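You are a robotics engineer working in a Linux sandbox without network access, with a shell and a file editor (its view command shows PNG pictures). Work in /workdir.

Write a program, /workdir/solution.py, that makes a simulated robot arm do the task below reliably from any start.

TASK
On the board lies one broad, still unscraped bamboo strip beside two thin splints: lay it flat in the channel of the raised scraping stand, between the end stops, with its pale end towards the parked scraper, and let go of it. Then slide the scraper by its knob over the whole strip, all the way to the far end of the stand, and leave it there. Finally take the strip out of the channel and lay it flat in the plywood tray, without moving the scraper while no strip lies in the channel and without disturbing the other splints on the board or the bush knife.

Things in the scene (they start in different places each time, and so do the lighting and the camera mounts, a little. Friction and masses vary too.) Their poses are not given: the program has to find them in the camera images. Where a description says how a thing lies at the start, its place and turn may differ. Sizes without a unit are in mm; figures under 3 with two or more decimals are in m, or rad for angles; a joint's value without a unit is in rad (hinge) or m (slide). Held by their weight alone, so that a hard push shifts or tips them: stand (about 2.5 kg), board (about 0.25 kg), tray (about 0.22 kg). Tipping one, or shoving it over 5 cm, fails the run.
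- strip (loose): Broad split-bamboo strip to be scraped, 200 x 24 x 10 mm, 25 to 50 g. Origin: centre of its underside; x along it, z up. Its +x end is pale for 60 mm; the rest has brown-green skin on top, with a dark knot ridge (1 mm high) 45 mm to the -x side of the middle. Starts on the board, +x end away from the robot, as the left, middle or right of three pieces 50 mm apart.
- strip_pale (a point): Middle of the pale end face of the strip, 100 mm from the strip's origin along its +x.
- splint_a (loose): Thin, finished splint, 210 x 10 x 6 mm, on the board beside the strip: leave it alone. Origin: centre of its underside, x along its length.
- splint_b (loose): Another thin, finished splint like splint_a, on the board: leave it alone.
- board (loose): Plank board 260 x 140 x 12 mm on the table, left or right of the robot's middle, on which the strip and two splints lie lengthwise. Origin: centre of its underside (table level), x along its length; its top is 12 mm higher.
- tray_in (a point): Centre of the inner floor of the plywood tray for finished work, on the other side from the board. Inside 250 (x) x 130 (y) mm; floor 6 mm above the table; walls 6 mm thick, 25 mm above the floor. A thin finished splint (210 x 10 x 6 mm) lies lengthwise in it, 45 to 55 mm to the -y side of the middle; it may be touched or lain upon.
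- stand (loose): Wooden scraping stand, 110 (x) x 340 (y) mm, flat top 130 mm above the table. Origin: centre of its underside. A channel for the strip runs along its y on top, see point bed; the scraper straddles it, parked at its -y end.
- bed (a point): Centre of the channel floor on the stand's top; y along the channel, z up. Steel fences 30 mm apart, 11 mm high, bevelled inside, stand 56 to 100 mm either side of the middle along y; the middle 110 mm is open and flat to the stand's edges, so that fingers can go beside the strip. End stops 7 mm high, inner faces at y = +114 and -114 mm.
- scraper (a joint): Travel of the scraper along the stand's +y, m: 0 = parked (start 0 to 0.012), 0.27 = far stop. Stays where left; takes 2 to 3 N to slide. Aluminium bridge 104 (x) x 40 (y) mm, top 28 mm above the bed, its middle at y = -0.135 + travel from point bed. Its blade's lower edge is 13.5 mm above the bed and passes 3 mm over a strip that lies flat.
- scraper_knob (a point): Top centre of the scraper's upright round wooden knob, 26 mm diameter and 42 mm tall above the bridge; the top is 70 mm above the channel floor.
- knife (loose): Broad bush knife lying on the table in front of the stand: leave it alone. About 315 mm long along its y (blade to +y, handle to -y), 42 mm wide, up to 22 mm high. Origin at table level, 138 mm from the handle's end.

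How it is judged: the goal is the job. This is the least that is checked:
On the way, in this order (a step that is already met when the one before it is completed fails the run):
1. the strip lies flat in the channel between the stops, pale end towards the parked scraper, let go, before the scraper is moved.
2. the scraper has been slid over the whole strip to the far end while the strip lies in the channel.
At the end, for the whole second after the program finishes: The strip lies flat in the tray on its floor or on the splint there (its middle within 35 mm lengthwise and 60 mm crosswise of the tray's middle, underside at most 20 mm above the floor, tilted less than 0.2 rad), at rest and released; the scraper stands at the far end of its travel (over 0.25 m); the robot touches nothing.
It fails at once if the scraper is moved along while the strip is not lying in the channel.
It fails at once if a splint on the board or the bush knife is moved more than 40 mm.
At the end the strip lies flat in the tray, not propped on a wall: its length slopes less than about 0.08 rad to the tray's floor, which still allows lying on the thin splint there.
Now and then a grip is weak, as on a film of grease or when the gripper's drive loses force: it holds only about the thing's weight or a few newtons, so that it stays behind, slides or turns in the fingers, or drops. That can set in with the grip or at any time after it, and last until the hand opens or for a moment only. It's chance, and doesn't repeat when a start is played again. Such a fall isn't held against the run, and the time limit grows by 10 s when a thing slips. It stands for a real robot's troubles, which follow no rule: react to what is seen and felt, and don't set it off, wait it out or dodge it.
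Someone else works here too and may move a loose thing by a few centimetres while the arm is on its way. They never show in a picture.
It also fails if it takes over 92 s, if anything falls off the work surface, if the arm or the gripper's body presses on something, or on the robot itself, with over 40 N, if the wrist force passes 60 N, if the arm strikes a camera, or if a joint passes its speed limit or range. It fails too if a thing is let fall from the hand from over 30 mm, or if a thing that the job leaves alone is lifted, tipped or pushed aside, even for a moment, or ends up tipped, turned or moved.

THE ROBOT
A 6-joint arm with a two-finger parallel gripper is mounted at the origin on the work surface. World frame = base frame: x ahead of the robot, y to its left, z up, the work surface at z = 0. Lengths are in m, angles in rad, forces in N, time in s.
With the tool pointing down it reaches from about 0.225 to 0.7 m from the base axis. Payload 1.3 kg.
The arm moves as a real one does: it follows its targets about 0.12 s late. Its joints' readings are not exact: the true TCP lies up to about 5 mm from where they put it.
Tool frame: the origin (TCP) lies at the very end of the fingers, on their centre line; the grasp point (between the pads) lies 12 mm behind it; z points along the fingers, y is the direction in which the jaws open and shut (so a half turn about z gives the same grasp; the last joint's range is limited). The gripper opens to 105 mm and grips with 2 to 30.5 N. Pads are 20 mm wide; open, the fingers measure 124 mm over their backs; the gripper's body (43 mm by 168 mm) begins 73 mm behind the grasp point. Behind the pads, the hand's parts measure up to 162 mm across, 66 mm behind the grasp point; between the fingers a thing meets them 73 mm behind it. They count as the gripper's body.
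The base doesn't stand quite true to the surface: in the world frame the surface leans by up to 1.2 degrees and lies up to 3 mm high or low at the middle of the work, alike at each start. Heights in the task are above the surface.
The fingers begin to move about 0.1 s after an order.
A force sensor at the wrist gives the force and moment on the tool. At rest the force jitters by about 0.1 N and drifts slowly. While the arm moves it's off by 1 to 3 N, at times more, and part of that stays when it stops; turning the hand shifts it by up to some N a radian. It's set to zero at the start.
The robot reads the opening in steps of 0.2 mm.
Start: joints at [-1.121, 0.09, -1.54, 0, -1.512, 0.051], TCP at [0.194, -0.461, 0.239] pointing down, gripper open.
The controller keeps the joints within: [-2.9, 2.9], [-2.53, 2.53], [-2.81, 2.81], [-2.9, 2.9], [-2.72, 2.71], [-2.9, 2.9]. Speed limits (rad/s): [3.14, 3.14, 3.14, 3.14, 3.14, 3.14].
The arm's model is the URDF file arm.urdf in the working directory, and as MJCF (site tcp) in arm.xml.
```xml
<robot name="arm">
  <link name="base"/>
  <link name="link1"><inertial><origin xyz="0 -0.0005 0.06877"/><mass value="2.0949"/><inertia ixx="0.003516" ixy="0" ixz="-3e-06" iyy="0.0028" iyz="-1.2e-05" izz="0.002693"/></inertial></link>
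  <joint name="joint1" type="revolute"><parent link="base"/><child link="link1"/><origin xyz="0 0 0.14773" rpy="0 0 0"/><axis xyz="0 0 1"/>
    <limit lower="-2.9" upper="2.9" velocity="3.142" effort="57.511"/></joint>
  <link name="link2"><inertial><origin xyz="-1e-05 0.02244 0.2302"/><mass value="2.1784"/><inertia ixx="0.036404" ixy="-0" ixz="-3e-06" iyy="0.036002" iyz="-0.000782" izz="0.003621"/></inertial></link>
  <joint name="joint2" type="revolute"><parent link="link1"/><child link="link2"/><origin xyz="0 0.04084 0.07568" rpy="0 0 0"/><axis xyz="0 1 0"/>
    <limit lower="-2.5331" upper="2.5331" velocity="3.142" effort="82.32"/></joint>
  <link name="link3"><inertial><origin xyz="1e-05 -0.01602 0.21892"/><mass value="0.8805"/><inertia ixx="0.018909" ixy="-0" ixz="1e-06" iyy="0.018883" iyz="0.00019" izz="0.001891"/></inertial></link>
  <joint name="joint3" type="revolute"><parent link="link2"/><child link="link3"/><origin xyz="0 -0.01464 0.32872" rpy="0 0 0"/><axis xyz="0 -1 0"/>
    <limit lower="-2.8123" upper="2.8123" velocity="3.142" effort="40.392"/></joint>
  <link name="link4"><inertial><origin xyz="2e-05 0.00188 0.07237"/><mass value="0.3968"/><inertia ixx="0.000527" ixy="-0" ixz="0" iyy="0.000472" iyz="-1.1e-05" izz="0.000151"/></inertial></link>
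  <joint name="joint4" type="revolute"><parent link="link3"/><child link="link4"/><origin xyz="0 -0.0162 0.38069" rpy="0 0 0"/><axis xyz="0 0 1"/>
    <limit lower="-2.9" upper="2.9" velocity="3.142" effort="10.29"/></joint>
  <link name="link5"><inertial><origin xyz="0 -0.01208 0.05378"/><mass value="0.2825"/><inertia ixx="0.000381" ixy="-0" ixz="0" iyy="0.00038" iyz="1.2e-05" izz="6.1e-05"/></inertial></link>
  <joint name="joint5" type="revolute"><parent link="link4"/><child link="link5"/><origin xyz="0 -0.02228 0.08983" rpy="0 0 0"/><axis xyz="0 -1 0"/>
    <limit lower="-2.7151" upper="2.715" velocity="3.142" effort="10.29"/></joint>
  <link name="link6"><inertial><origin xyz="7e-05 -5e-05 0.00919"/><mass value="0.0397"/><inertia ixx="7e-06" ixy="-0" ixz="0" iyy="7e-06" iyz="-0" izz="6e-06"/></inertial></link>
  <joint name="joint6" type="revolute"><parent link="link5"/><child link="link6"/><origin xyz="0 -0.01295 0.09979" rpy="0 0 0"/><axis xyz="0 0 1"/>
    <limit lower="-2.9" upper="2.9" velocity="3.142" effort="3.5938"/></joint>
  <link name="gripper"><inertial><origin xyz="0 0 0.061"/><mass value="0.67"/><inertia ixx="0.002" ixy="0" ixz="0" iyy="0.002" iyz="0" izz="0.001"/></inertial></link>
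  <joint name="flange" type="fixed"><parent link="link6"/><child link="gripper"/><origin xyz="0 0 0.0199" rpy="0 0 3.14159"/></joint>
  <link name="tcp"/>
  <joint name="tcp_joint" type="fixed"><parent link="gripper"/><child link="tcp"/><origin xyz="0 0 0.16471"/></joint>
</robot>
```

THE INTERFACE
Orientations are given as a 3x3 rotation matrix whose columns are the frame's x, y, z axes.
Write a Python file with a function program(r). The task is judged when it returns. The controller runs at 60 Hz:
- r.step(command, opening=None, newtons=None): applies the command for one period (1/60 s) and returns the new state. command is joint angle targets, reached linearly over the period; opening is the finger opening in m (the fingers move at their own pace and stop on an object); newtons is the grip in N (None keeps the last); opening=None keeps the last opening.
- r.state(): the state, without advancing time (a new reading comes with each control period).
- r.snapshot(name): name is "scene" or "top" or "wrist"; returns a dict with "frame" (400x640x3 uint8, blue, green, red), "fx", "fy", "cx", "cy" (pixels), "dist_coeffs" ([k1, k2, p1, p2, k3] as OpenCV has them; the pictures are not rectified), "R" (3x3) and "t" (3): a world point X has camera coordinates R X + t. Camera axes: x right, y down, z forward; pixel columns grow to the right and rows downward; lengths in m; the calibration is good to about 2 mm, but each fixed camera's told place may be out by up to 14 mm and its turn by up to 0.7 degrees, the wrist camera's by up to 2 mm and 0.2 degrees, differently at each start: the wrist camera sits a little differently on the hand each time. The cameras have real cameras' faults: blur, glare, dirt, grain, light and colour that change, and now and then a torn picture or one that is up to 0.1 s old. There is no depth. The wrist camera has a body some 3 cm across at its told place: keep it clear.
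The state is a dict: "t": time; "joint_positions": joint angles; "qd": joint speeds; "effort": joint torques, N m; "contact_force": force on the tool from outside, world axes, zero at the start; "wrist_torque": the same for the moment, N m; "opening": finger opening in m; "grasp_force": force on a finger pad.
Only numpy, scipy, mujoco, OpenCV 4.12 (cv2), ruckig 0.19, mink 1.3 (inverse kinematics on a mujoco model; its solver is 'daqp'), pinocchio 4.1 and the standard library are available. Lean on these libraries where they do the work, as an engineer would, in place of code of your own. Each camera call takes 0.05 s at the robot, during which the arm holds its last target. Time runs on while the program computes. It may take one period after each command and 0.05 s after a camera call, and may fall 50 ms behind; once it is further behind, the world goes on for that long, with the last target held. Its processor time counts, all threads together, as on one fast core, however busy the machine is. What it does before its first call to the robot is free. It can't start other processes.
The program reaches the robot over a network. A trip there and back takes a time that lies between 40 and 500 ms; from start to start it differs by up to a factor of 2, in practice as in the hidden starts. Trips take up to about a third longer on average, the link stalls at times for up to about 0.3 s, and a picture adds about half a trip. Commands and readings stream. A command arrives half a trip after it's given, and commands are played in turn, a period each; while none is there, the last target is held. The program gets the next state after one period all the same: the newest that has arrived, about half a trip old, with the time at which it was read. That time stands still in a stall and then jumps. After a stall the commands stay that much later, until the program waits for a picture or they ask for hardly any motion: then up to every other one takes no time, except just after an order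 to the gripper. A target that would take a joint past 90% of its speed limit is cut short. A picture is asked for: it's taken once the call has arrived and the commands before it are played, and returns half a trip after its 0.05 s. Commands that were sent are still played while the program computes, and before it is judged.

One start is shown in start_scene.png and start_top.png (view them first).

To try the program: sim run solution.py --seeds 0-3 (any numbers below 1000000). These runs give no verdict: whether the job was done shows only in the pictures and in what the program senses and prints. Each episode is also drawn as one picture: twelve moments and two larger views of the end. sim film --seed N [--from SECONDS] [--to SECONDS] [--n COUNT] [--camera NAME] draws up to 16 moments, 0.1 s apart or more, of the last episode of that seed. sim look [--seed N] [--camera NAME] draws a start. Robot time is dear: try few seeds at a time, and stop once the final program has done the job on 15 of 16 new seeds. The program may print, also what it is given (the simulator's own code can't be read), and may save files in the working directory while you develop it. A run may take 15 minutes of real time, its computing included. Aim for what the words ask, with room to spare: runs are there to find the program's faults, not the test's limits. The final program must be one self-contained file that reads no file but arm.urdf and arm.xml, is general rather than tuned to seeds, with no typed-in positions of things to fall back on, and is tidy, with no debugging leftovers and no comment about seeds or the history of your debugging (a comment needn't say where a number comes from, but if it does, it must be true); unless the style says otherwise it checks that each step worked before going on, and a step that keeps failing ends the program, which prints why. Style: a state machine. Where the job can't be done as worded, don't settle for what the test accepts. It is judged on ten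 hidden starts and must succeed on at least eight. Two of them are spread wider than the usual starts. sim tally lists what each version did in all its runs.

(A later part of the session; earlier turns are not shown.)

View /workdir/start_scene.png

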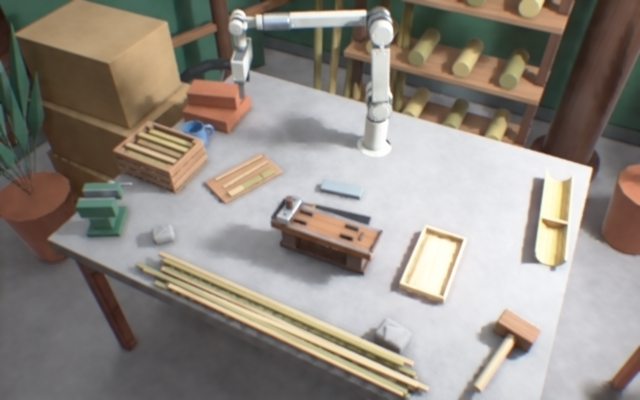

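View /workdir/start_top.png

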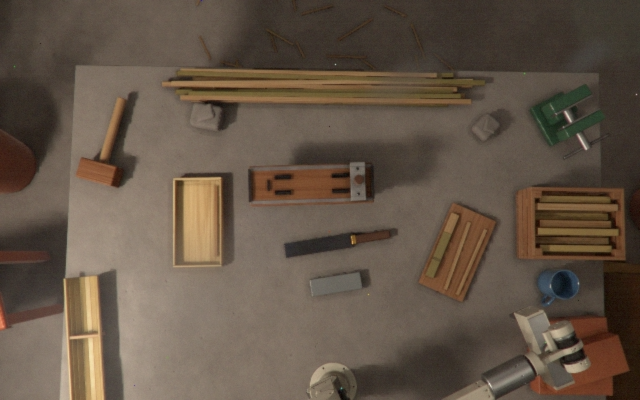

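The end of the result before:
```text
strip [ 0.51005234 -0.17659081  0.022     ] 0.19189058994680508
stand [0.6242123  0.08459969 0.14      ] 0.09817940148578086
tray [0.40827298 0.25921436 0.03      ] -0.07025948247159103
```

```bash
cd /workdir; cat > dev/p1.py <<'E'
import numpy as np, pickle, mujoco, time, mink
from scipy.spatial.transform import Rotation as Rot
def down(y): 
    c,s=np.cos(y),np.sin(y); return np.array([[c,s,0],[s,-c,0],[0,0,-1.]])
def program(r):
    m=mujoco.MjModel.from_xml_path('arm.xml'); d=mujoco.MjData(m)
    cfg=mink.Configuration(m); task=mink.FrameTask('tcp','site',1.,.3)
    def fk(q):
        d.qpos[:]=q; mujoco.mj_kinematics(m,d); return d.site_xpos[0].copy(), d.site_xmat[0].reshape(3,3).copy()
    s=r.state(); cfg.update(s['joint_positions']); p,R=fk(cfg.q)
    cur=np.r_[p,np.arctan2(R[1,0],R[0,0])]
    log=[];shots=[]
    def go(x,**k):
        task.set_target(mink.SE3.from_rotation_and_translation(mink.SO3.from_matrix(down(x[3])),x[:3]))
        for _ in range(2): cfg.integrate_inplace(mink.solve_ik(cfg,[task],1.,'daqp',1e-8),1.)
        s=r.step(cfg.q,**k); cur[:]=x; log.append((x.copy(),fk(s['joint_positions'])[0],s)); return s
    def move(x,T,**k):
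        a=cur.copy();n=int(T*60)
        for i in range(1,n+1):
            u=i/n; go(a+(np.array(x)-a)*(10*u**3-15*u**4+6*u**5),**k)
    def snap(tag,cam='wrist'):
        move(cur.copy(),.35); c=r.snapshot(cam); s=r.state(); p,R=fk(s['joint_positions'])
        shots.append((tag,c,p,R)); C=-c['R'].T@c['t']
        print(tag,s['t'],(p-cur[:3]).round(4),(R.T@(C-p)).round(4),Rot.from_matrix(R.T@c['R'].T).as_rotvec().round(4),s['contact_force'].round(2),s['opening'],s['grasp_force'])
    def touch(zmin,v=.012):
        move(cur.copy(),.3); f0=r.state()['contact_force'][2]
        while cur[2]>zmin:
            s=go(cur-[0,0,v/60,0])
            if s['contact_force'][2]-f0>2: break
        move(cur.copy(),.4)
        for x,p,s in log[-40::2]: print('  ',s['t'],x[2].round(4),p[2].round(4),(s['contact_force']).round(2))
        return log[-25][1][2]
    snap('top','top')
    S=np.array([.6242,.0846,.13,.098]); P=np.array([.510,-.1766,.012,.192]); T=np.array([.408,.259,.006,-.07])
    move([.45,-.18,.28,.19],1.5,opening=.046)
    move(P+[0,0,.15,0],1); snap('strip150')
    move(P+[0,0,.06,0],.8); snap('strip60')
    move(P+[0,0,.03,0],.8); snap('strip30')
    move(P+[0,0,.27,0],1.2)
    move(S+[0,0,.13,0],1.3); snap('stand130')
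    move(S+[0,-.13,.09,0],1); snap('knob')
    move(S+[0,0,.13,-1.571],1.5); snap('stand130r')
    move(S+[0,0,.06,-1.571],.8); snap('stand60r')
    move(S+[0,0,.025,-1.571],.8,opening=.024); snap('stand25r')
    print(touch(.115))
    move(S+[0,0,.13,-1.571],.8)
    move(T+[0,0,.25,0],1.8)
    move(T+[0,0,.15,0],.8);snap('tray150')
    move(T+[0,0,.06,0],.8,opening=0.);snap('tray60')
    move(T+[0,0,.02,0],.6)
    print(touch(-.01))
    move(T+[0,0,.15,0],.8)
    pickle.dump((shots,log),open('data/p1.pkl','wb'))
E
sim run dev/p1.py --seeds 1; python3 -c "
import cv2,numpy as np,pickle
s,l=pickle.load(open('data/p1.pkl','rb'))
ims=[x[1]['frame'] for x in s[1:]]+[s[0][1]['frame']]*2
cv2.imwrite('m.png',np.vstack([np.hstack(ims[i:i+3]) for i in range(0,12,3)]))"
```

View /workdir/m.png

```text
seed 1: ran (29.28 s)
  peaks (forces smoothed over 0.04 s; joint_speed as a share of its limit): {'wrist_N': 11.54, 'joint_speed': 0.68}
  printed:
    top 0.475 [ 0.     -0.0001  0.    ] [-0.4172 -0.3686 -1.2323] [0.0797 0.0429 0.3827] [-0.01  0.08 -0.  ] 0.10507799999999999 0.0
    strip150 3.475 [ 0.0002 -0.0001  0.0004] [ 0.071   0.0061 -0.1437] [-0.2129 -0.2136  1.561 ] [1.58 5.67 0.07] 0.045982 0.0
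    strip60 4.775 [-0.     -0.     -0.0001] [ 0.071   0.0061 -0.1437] [-0.2129 -0.2135  1.561 ] [1.28 5.69 0.04] 0.045982 0.0
    strip30 6.075 [ 0.     -0.     -0.0001] [ 0.071   0.0061 -0.1437] [-0.2129 -0.2135  1.561 ] [1.21 5.59 0.21] 0.045982 0.0
    stand130 9.075 [-0.0001 -0.      0.0003] [ 0.0709  0.0061 -0.1439] [-0.2127 -0.2133  1.561 ] [1.37 5.08 0.06] 0.045982 0.0
    knob 10.5667 [0.0001 0.0002 0.0011] [ 0.071   0.0061 -0.1438] [-0.2128 -0.2135  1.561 ] [ 1.75  5.32 -0.06] 0.045982 0.0
    stand130r 12.5583 [-0.0001 -0.0003 -0.0003] [ 0.0712  0.0062 -0.1436] [-0.213  -0.2134  1.5613] [-1.06 -0.65  0.17] 0.045982 0.0
    stand60r 13.85 [0.0002 0.     0.0006] [ 0.071   0.0061 -0.1439] [-0.2126 -0.2139  1.561 ] [-1.03 -0.39 -0.13] 0.045982 0.0
    stand25r 15.1583 [ 0. -0. -0.] [ 0.071   0.0061 -0.1437] [-0.2129 -0.2135  1.561 ] [-1.1  -0.48  0.19] 0.02407 0.0
       17.8083 0.1268 0.1295 [-1.13 -0.44  0.13]
       17.8417 0.1264 0.1291 [-1.08 -0.16  0.19]
       17.875 0.126 0.1287 [-0.94 -0.53  0.28]
       17.9083 0.1256 0.1283 [-0.96 -0.36  0.07]
       17.9417 0.1252 0.1279 [-0.85 -0.32  0.15]
       17.9667 0.1248 0.1276 [-0.92 -0.33  0.11]
       18.0083 0.1244 0.1271 [-1.27 -0.44  0.  ]
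       18.0333 0.124 0.1268 [-1.18 -0.38  0.14]
       18.075 0.1238 0.1266 [-1.9  -0.37  2.53]
       18.1083 0.1238 0.1266 [-2.83 -0.53  3.39]
       18.1417 0.1238 0.1265 [-3.79 -0.82  4.65]
       18.175 0.1238 0.1265 [-4.79 -0.92  6.26]
       18.2 0.1238 0.1265 [-5.38 -0.86  7.4 ]
       18.2417 0.1238 0.1265 [-6.15 -0.89  8.55]
       18.275 0.1238 0.1265 [-6.41 -1.08  8.78]
       18.3083 0.1238 0.1265 [-6.71 -1.17  9.  ]
       18.3333 0.1238 0.1265 [-6.81 -1.11  8.99]
       18.375 0.1238 0.1265 [-6.94 -1.15  9.34]
       18.4083 0.1238 0.1265 [-6.99 -1.21  9.25]
       18.4417 0.1238 0.1265 [-7.03 -1.03  9.38]
    0.1265763955692786
    tray150 22.35 [0.0001 0.0001 0.0004] [ 0.071   0.0062 -0.1439] [-0.2124 -0.2135  1.5611] [1.81 4.27 0.35] 0.02407 0.0
    tray60 23.65 [-0.      0.     -0.0001] [ 0.071   0.0061 -0.1437] [-0.2129 -0.2135  1.561 ] [1.69 4.38 0.2 ] 0.000498 0.0
       26.4667 0.003 0.0051 [ 1.78  4.69 -0.23]
       26.5 0.0026 0.0047 [ 1.86  4.48 -0.28]
       26.5333 0.0022 0.0043 [ 1.52  4.09 -0.12]
       26.5667 0.0018 0.0039 [ 1.87  4.51 -0.2 ]
       26.6 0.0014 0.0035 [ 1.8   4.59 -0.09]
       26.625 0.001 0.0032 [ 1.73  4.4  -0.09]
       26.6583 0.0006 0.0028 [1.95 4.37 0.24]
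       26.7 0.0002 0.0023 [1.44 4.34 1.2 ]
       26.7333 0.0 0.0022 [-0.04  3.45  5.85]
       26.7667 0.0 0.0022 [-0.63  3.    7.35]
       26.8 0.0 0.0022 [-1.74  2.32  9.21]
       26.8 0.0 0.0022 [-1.74  2.32  9.21]
       26.8 0.0 0.0022 [-1.74  2.32  9.21]
       26.8 0.0 0.0022 [-1.74  2.32  9.21]
       26.8 0.0 0.0022 [-1.74  2.32  9.21]
       26.9667 0.0 0.0022 [-1.95  1.98 10.55]
       27.0 0.0 0.0022 [-1.71  1.81 10.73]
       27.0333 0.0 0.0022 [-1.94  1.97 10.69]
       27.0667 0.0 0.0022 [-1.88  1.77 10.8 ]
       27.1 0.0 0.0022 [-1.94  1.84 10.62]
    0.0022466238176849507
seed 1 drawn, picture: /workdir/pics/film_2_1.png
1 run
```

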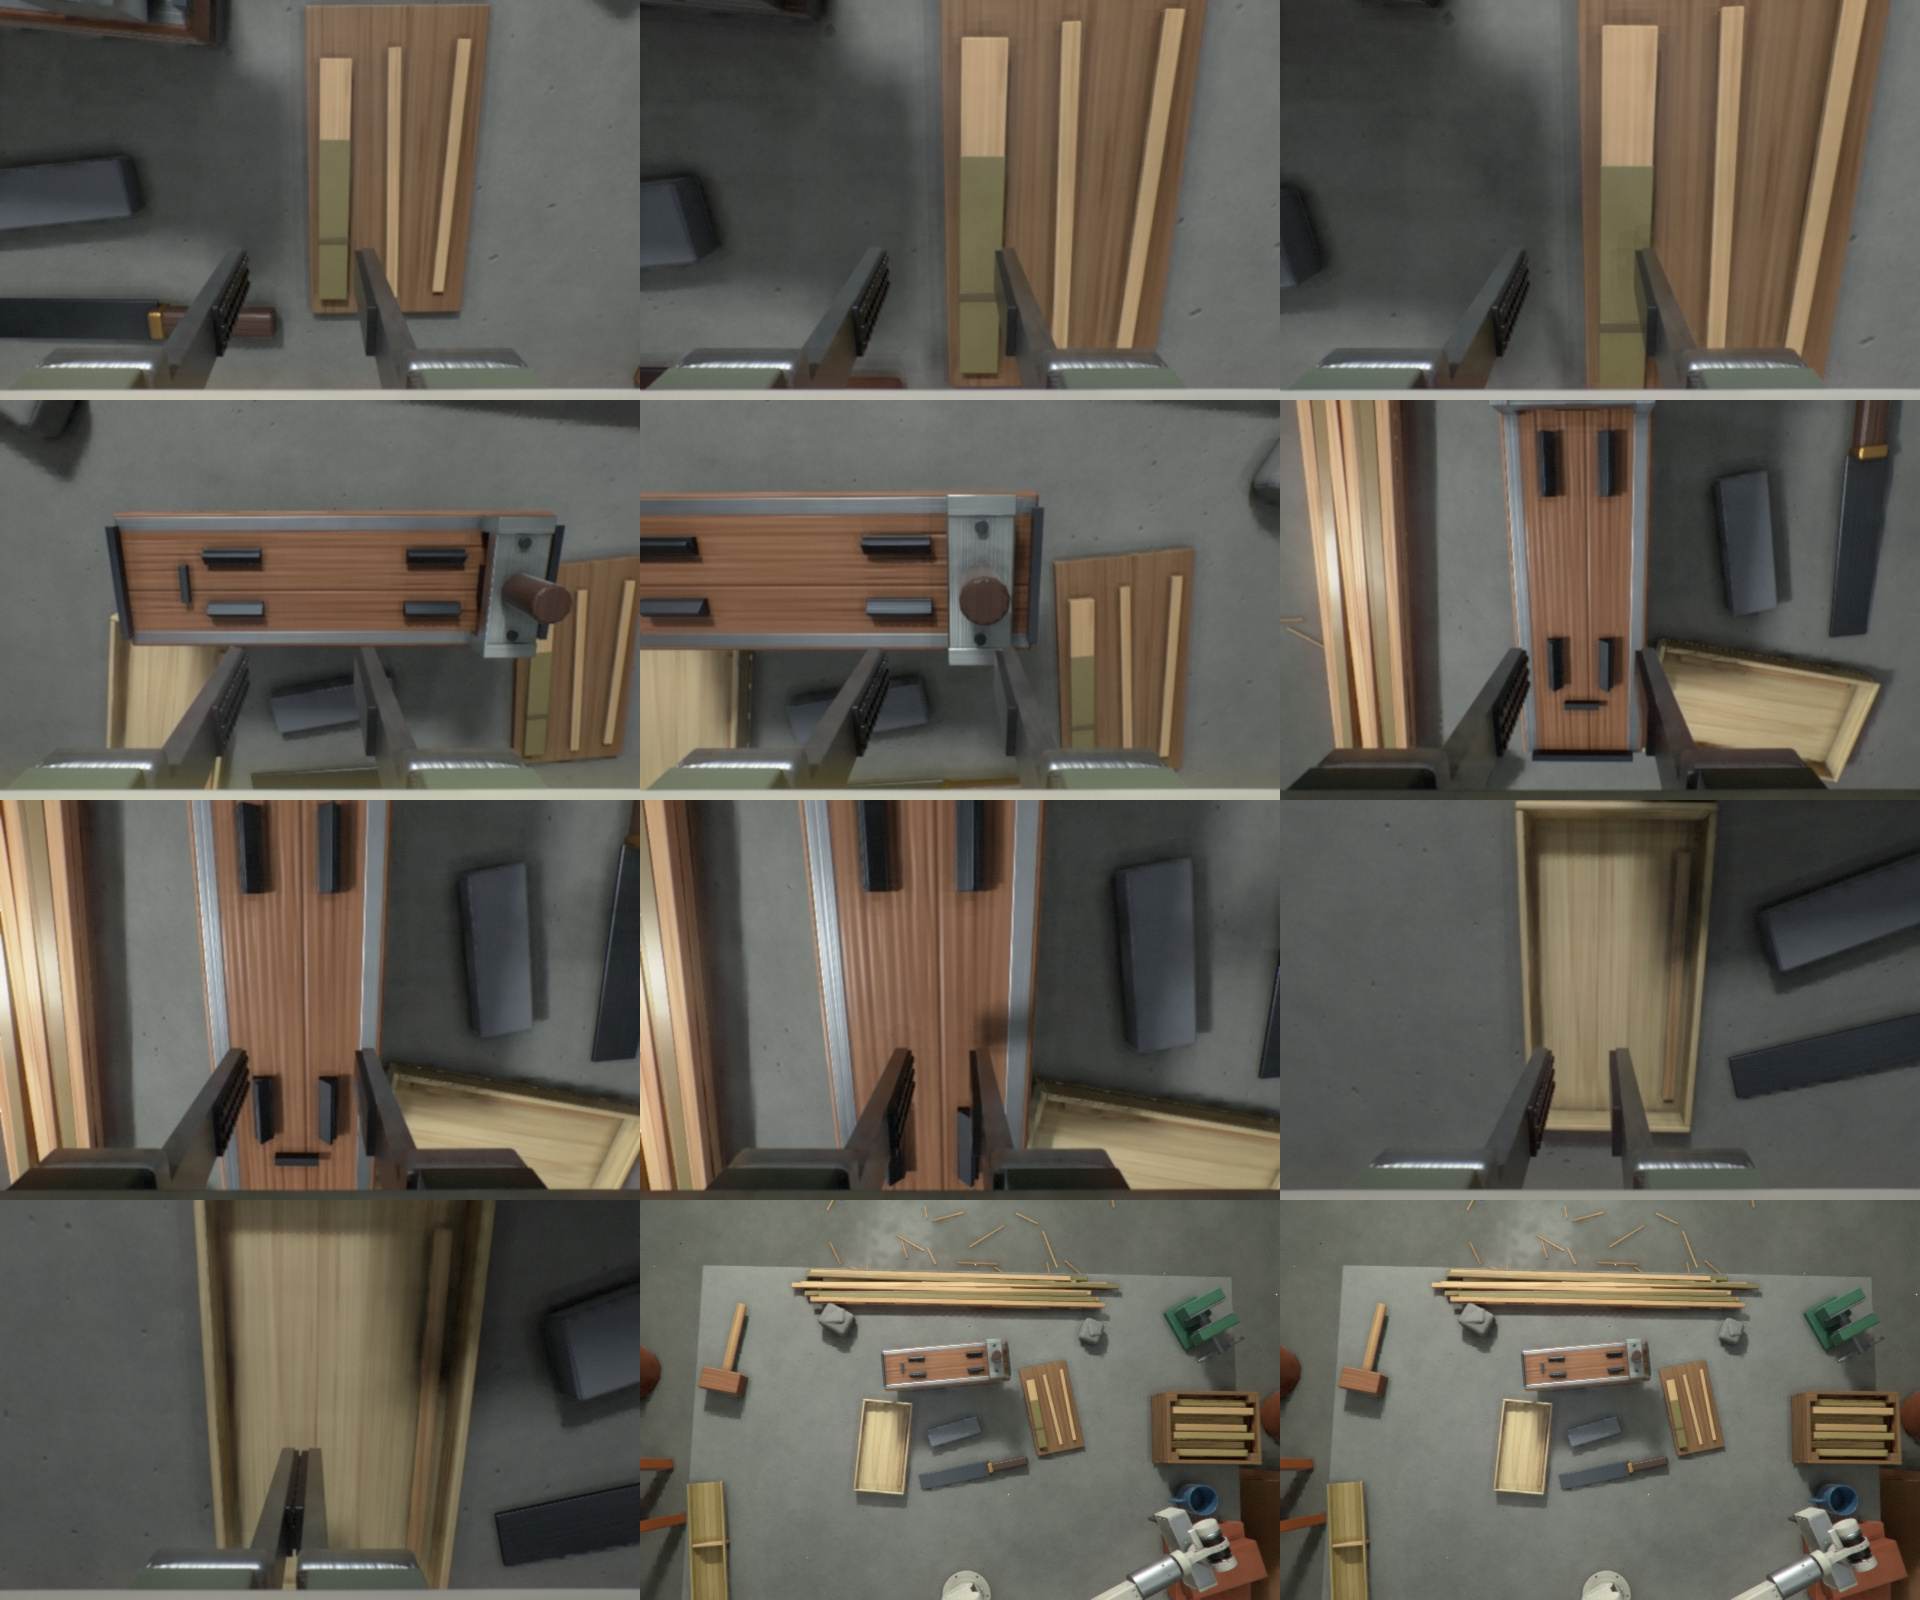

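```bash
cd /workdir; python3 -c "
import cv2,numpy as np,pickle
s,l=pickle.load(open('data/p1.pkl','rb'))
D={x[0]:x[1]['frame'] for x in s}
z=lambda n,x,y,w,h,k:cv2.resize(D[n][y:y+h,x:x+w],None,fx=k,fy=k,interpolation=cv2.INTER_CUBIC)
cv2.imwrite('z.png',np.vstack([z('stand130',90,100,500,170,4),np.hstack([z('knob',190,80,250,250,4),z('stand60r',175,150,250,250,4)])]))"
```

View /workdir/z.png

View /workdir/pics/film_2_1.png

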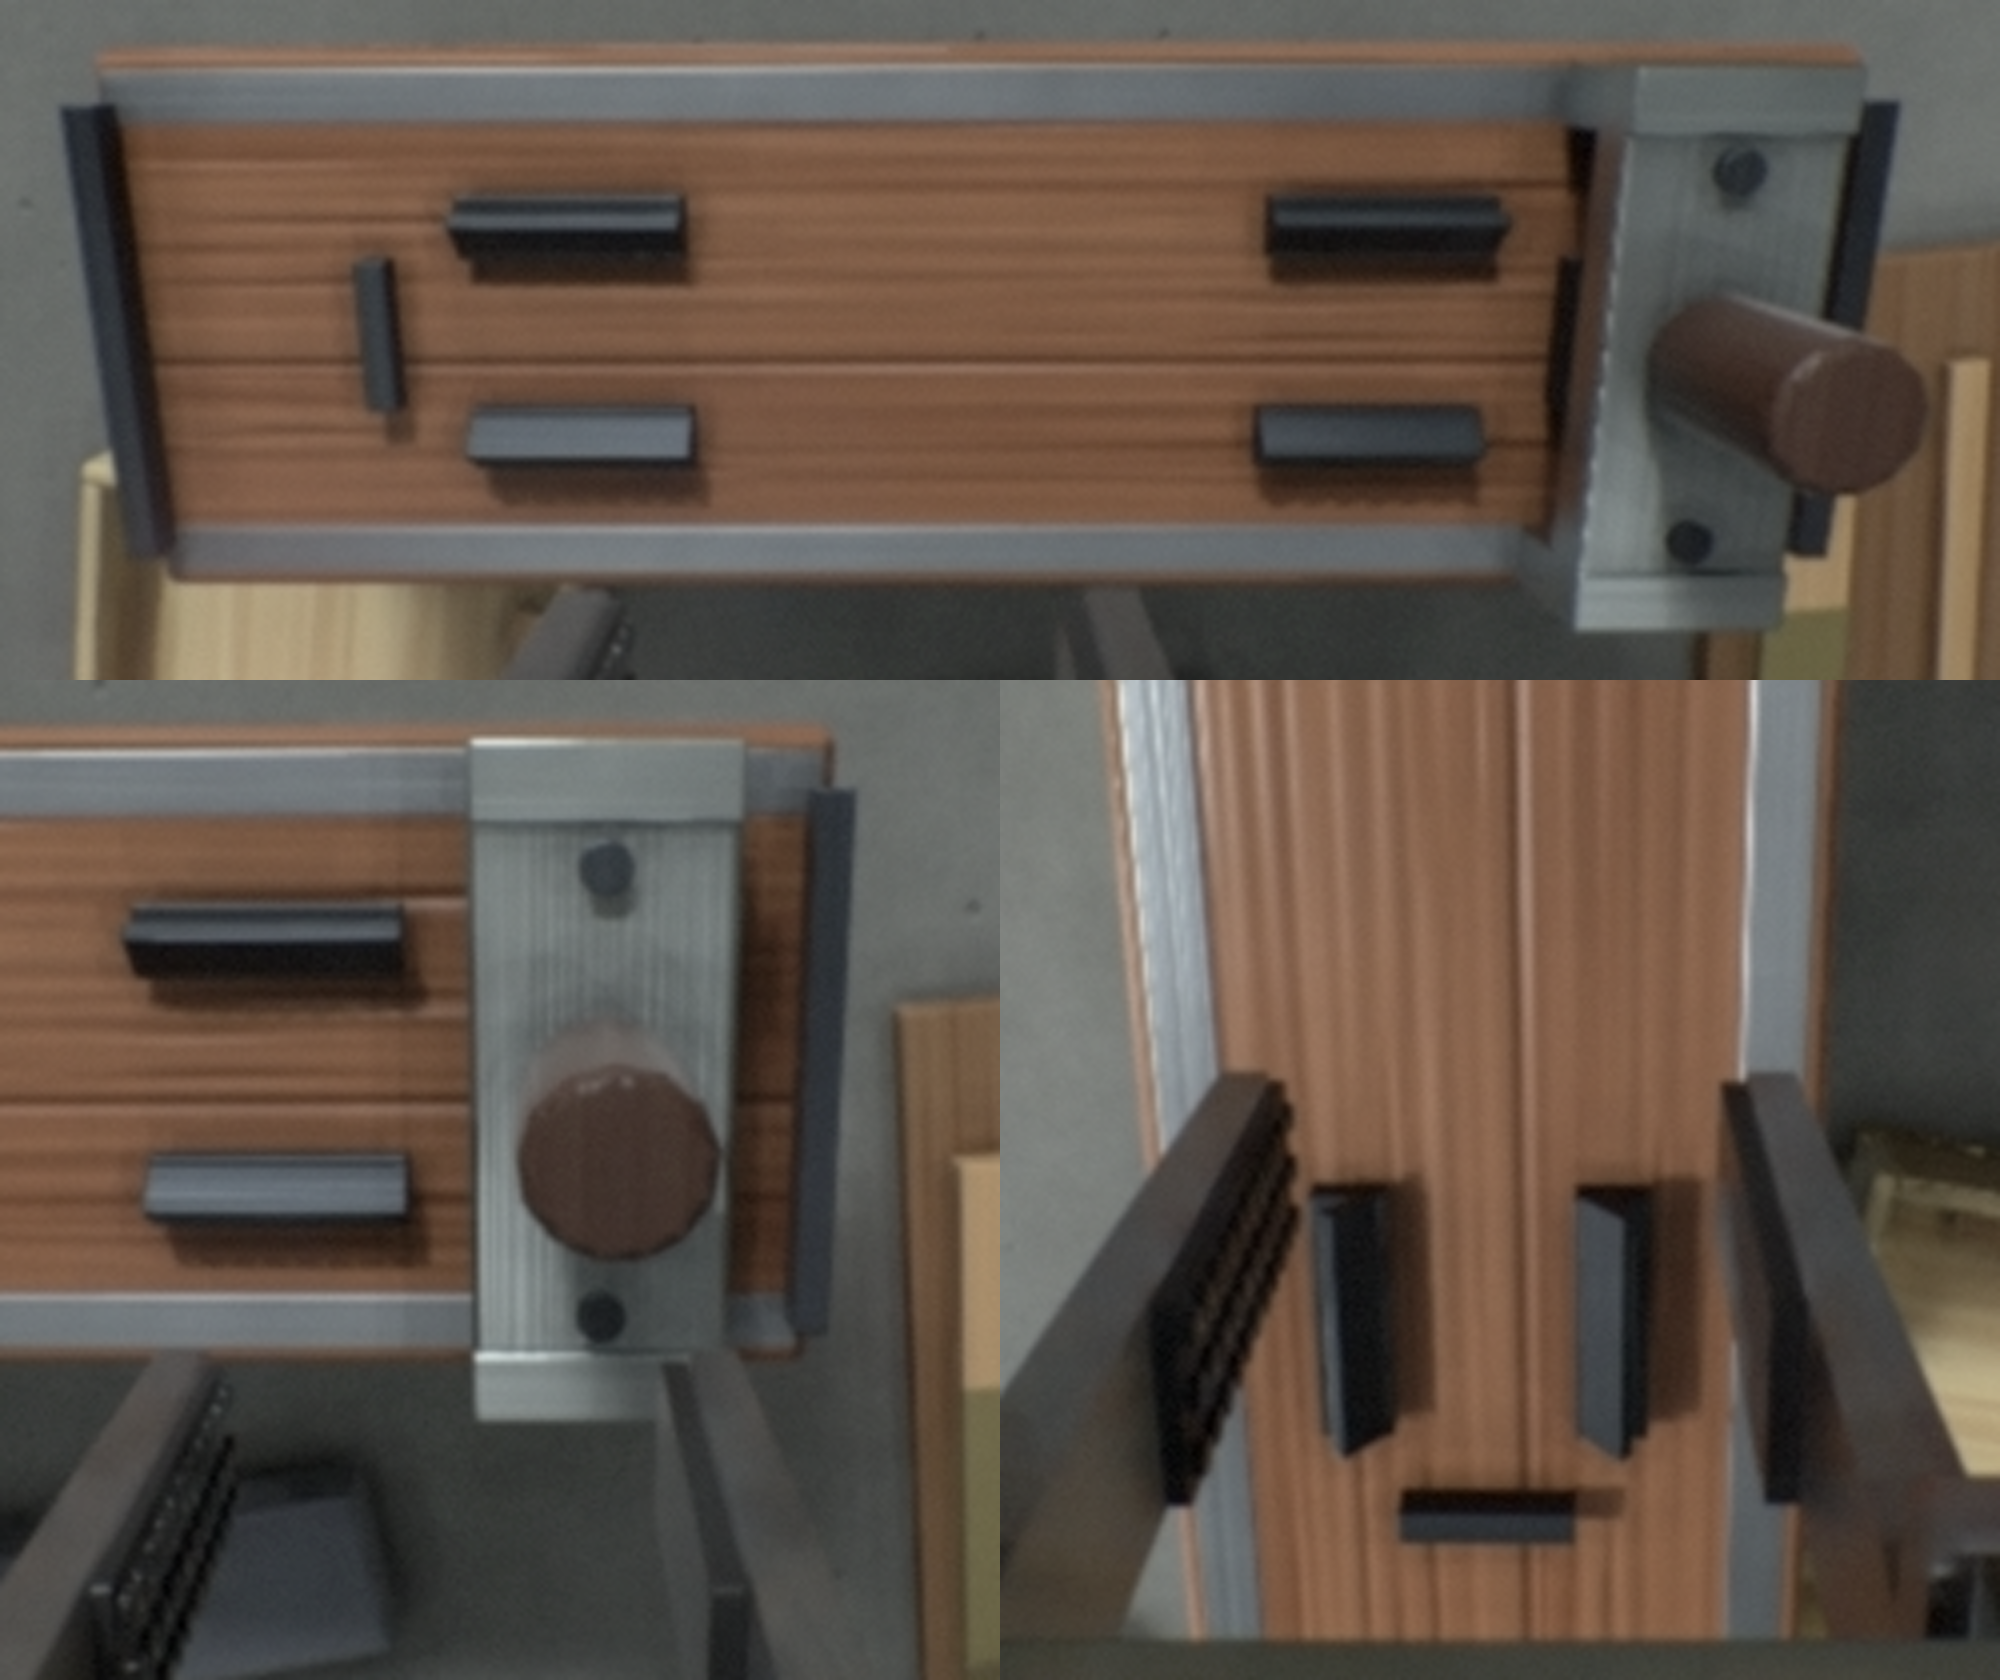

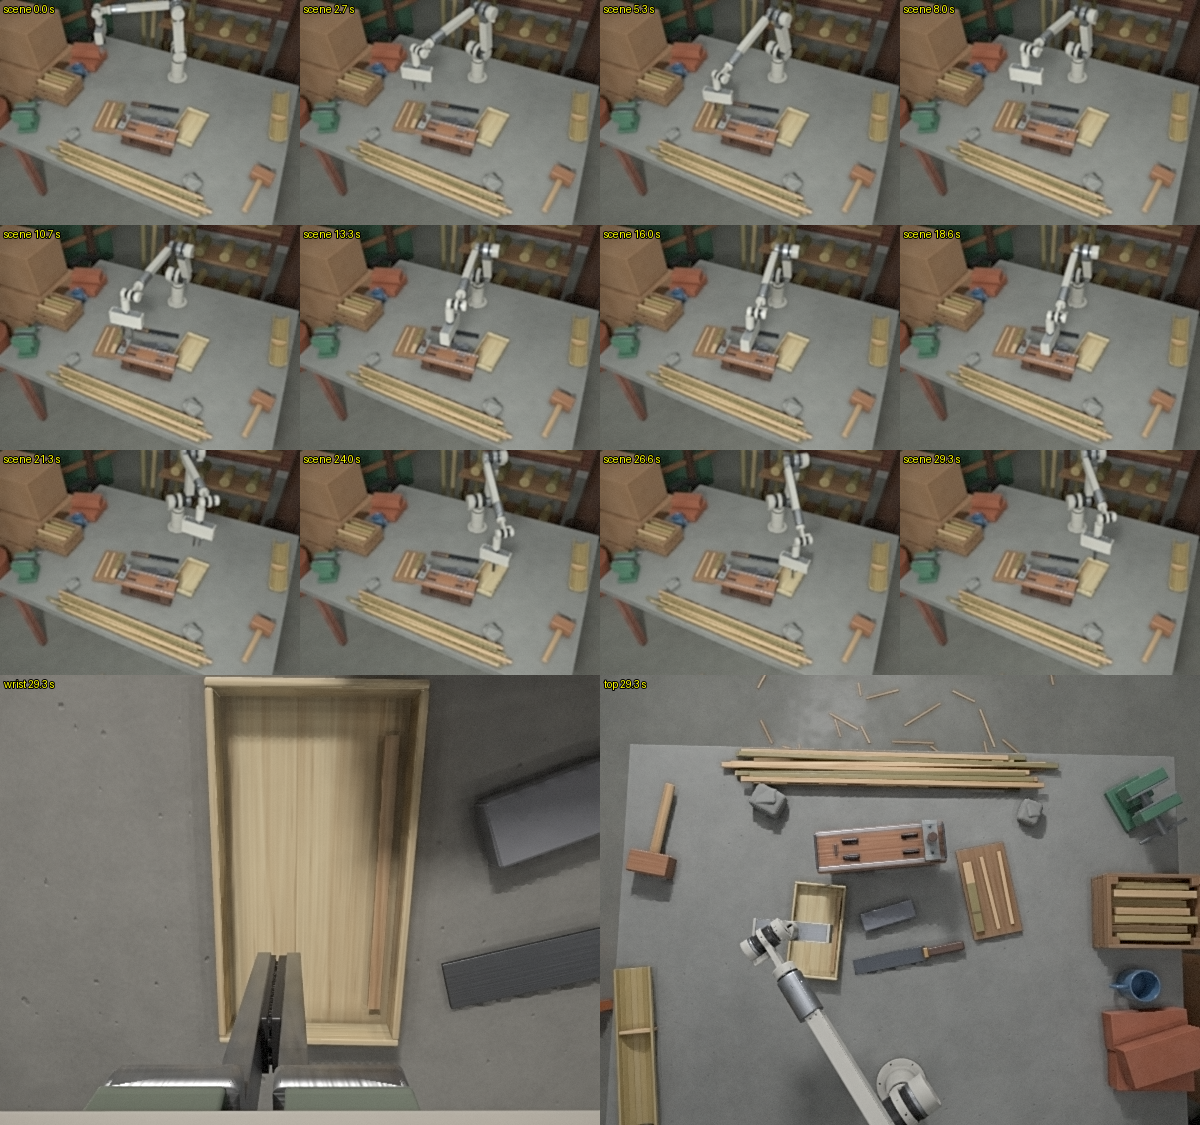

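```bash
cd /workdir; cat > dev/c.py <<'E'
import cv2,numpy as np,pickle
s,l=pickle.load(open('data/p1.pkl','rb'))
ims=[cv2.imread(f'data/top/{i}.png')[90:340,140:540] for i in (1,9,11,18,23,32)]+[cv2.resize(s[i][1]['frame'],(400,250),interpolation=cv2.INTER_AREA) for i in (1,4)]
rows=[]
for im in ims:
    L=np.log(cv2.GaussianBlur(im.astype(np.float32),(0,0),.8)+10)
    a=L[...,2]-L[...,1];b=L[...,1]-L[...,0];a-=np.median(a);b-=np.median(b)
    f=lambda x:cv2.applyColorMap(np.clip((x+.1)/.7*255,0,255).astype(np.uint8),cv2.COLORMAP_TURBO)
    rows.append(np.hstack([im,f(a),f(b)]))
bar=cv2.applyColorMap(np.tile(np.linspace(0,255,1200).astype(np.uint8),(25,1)),cv2.COLORMAP_TURBO)
for k in range(7): cv2.putText(bar,'|%.1f'%(k*.1-.1),(int(k*1200/7),18),0,.6,(255,255,255),2)
cv2.imwrite('m.png',np.vstack(rows+[bar]))
E
python3 dev/c.py
```

View /workdir/m.png

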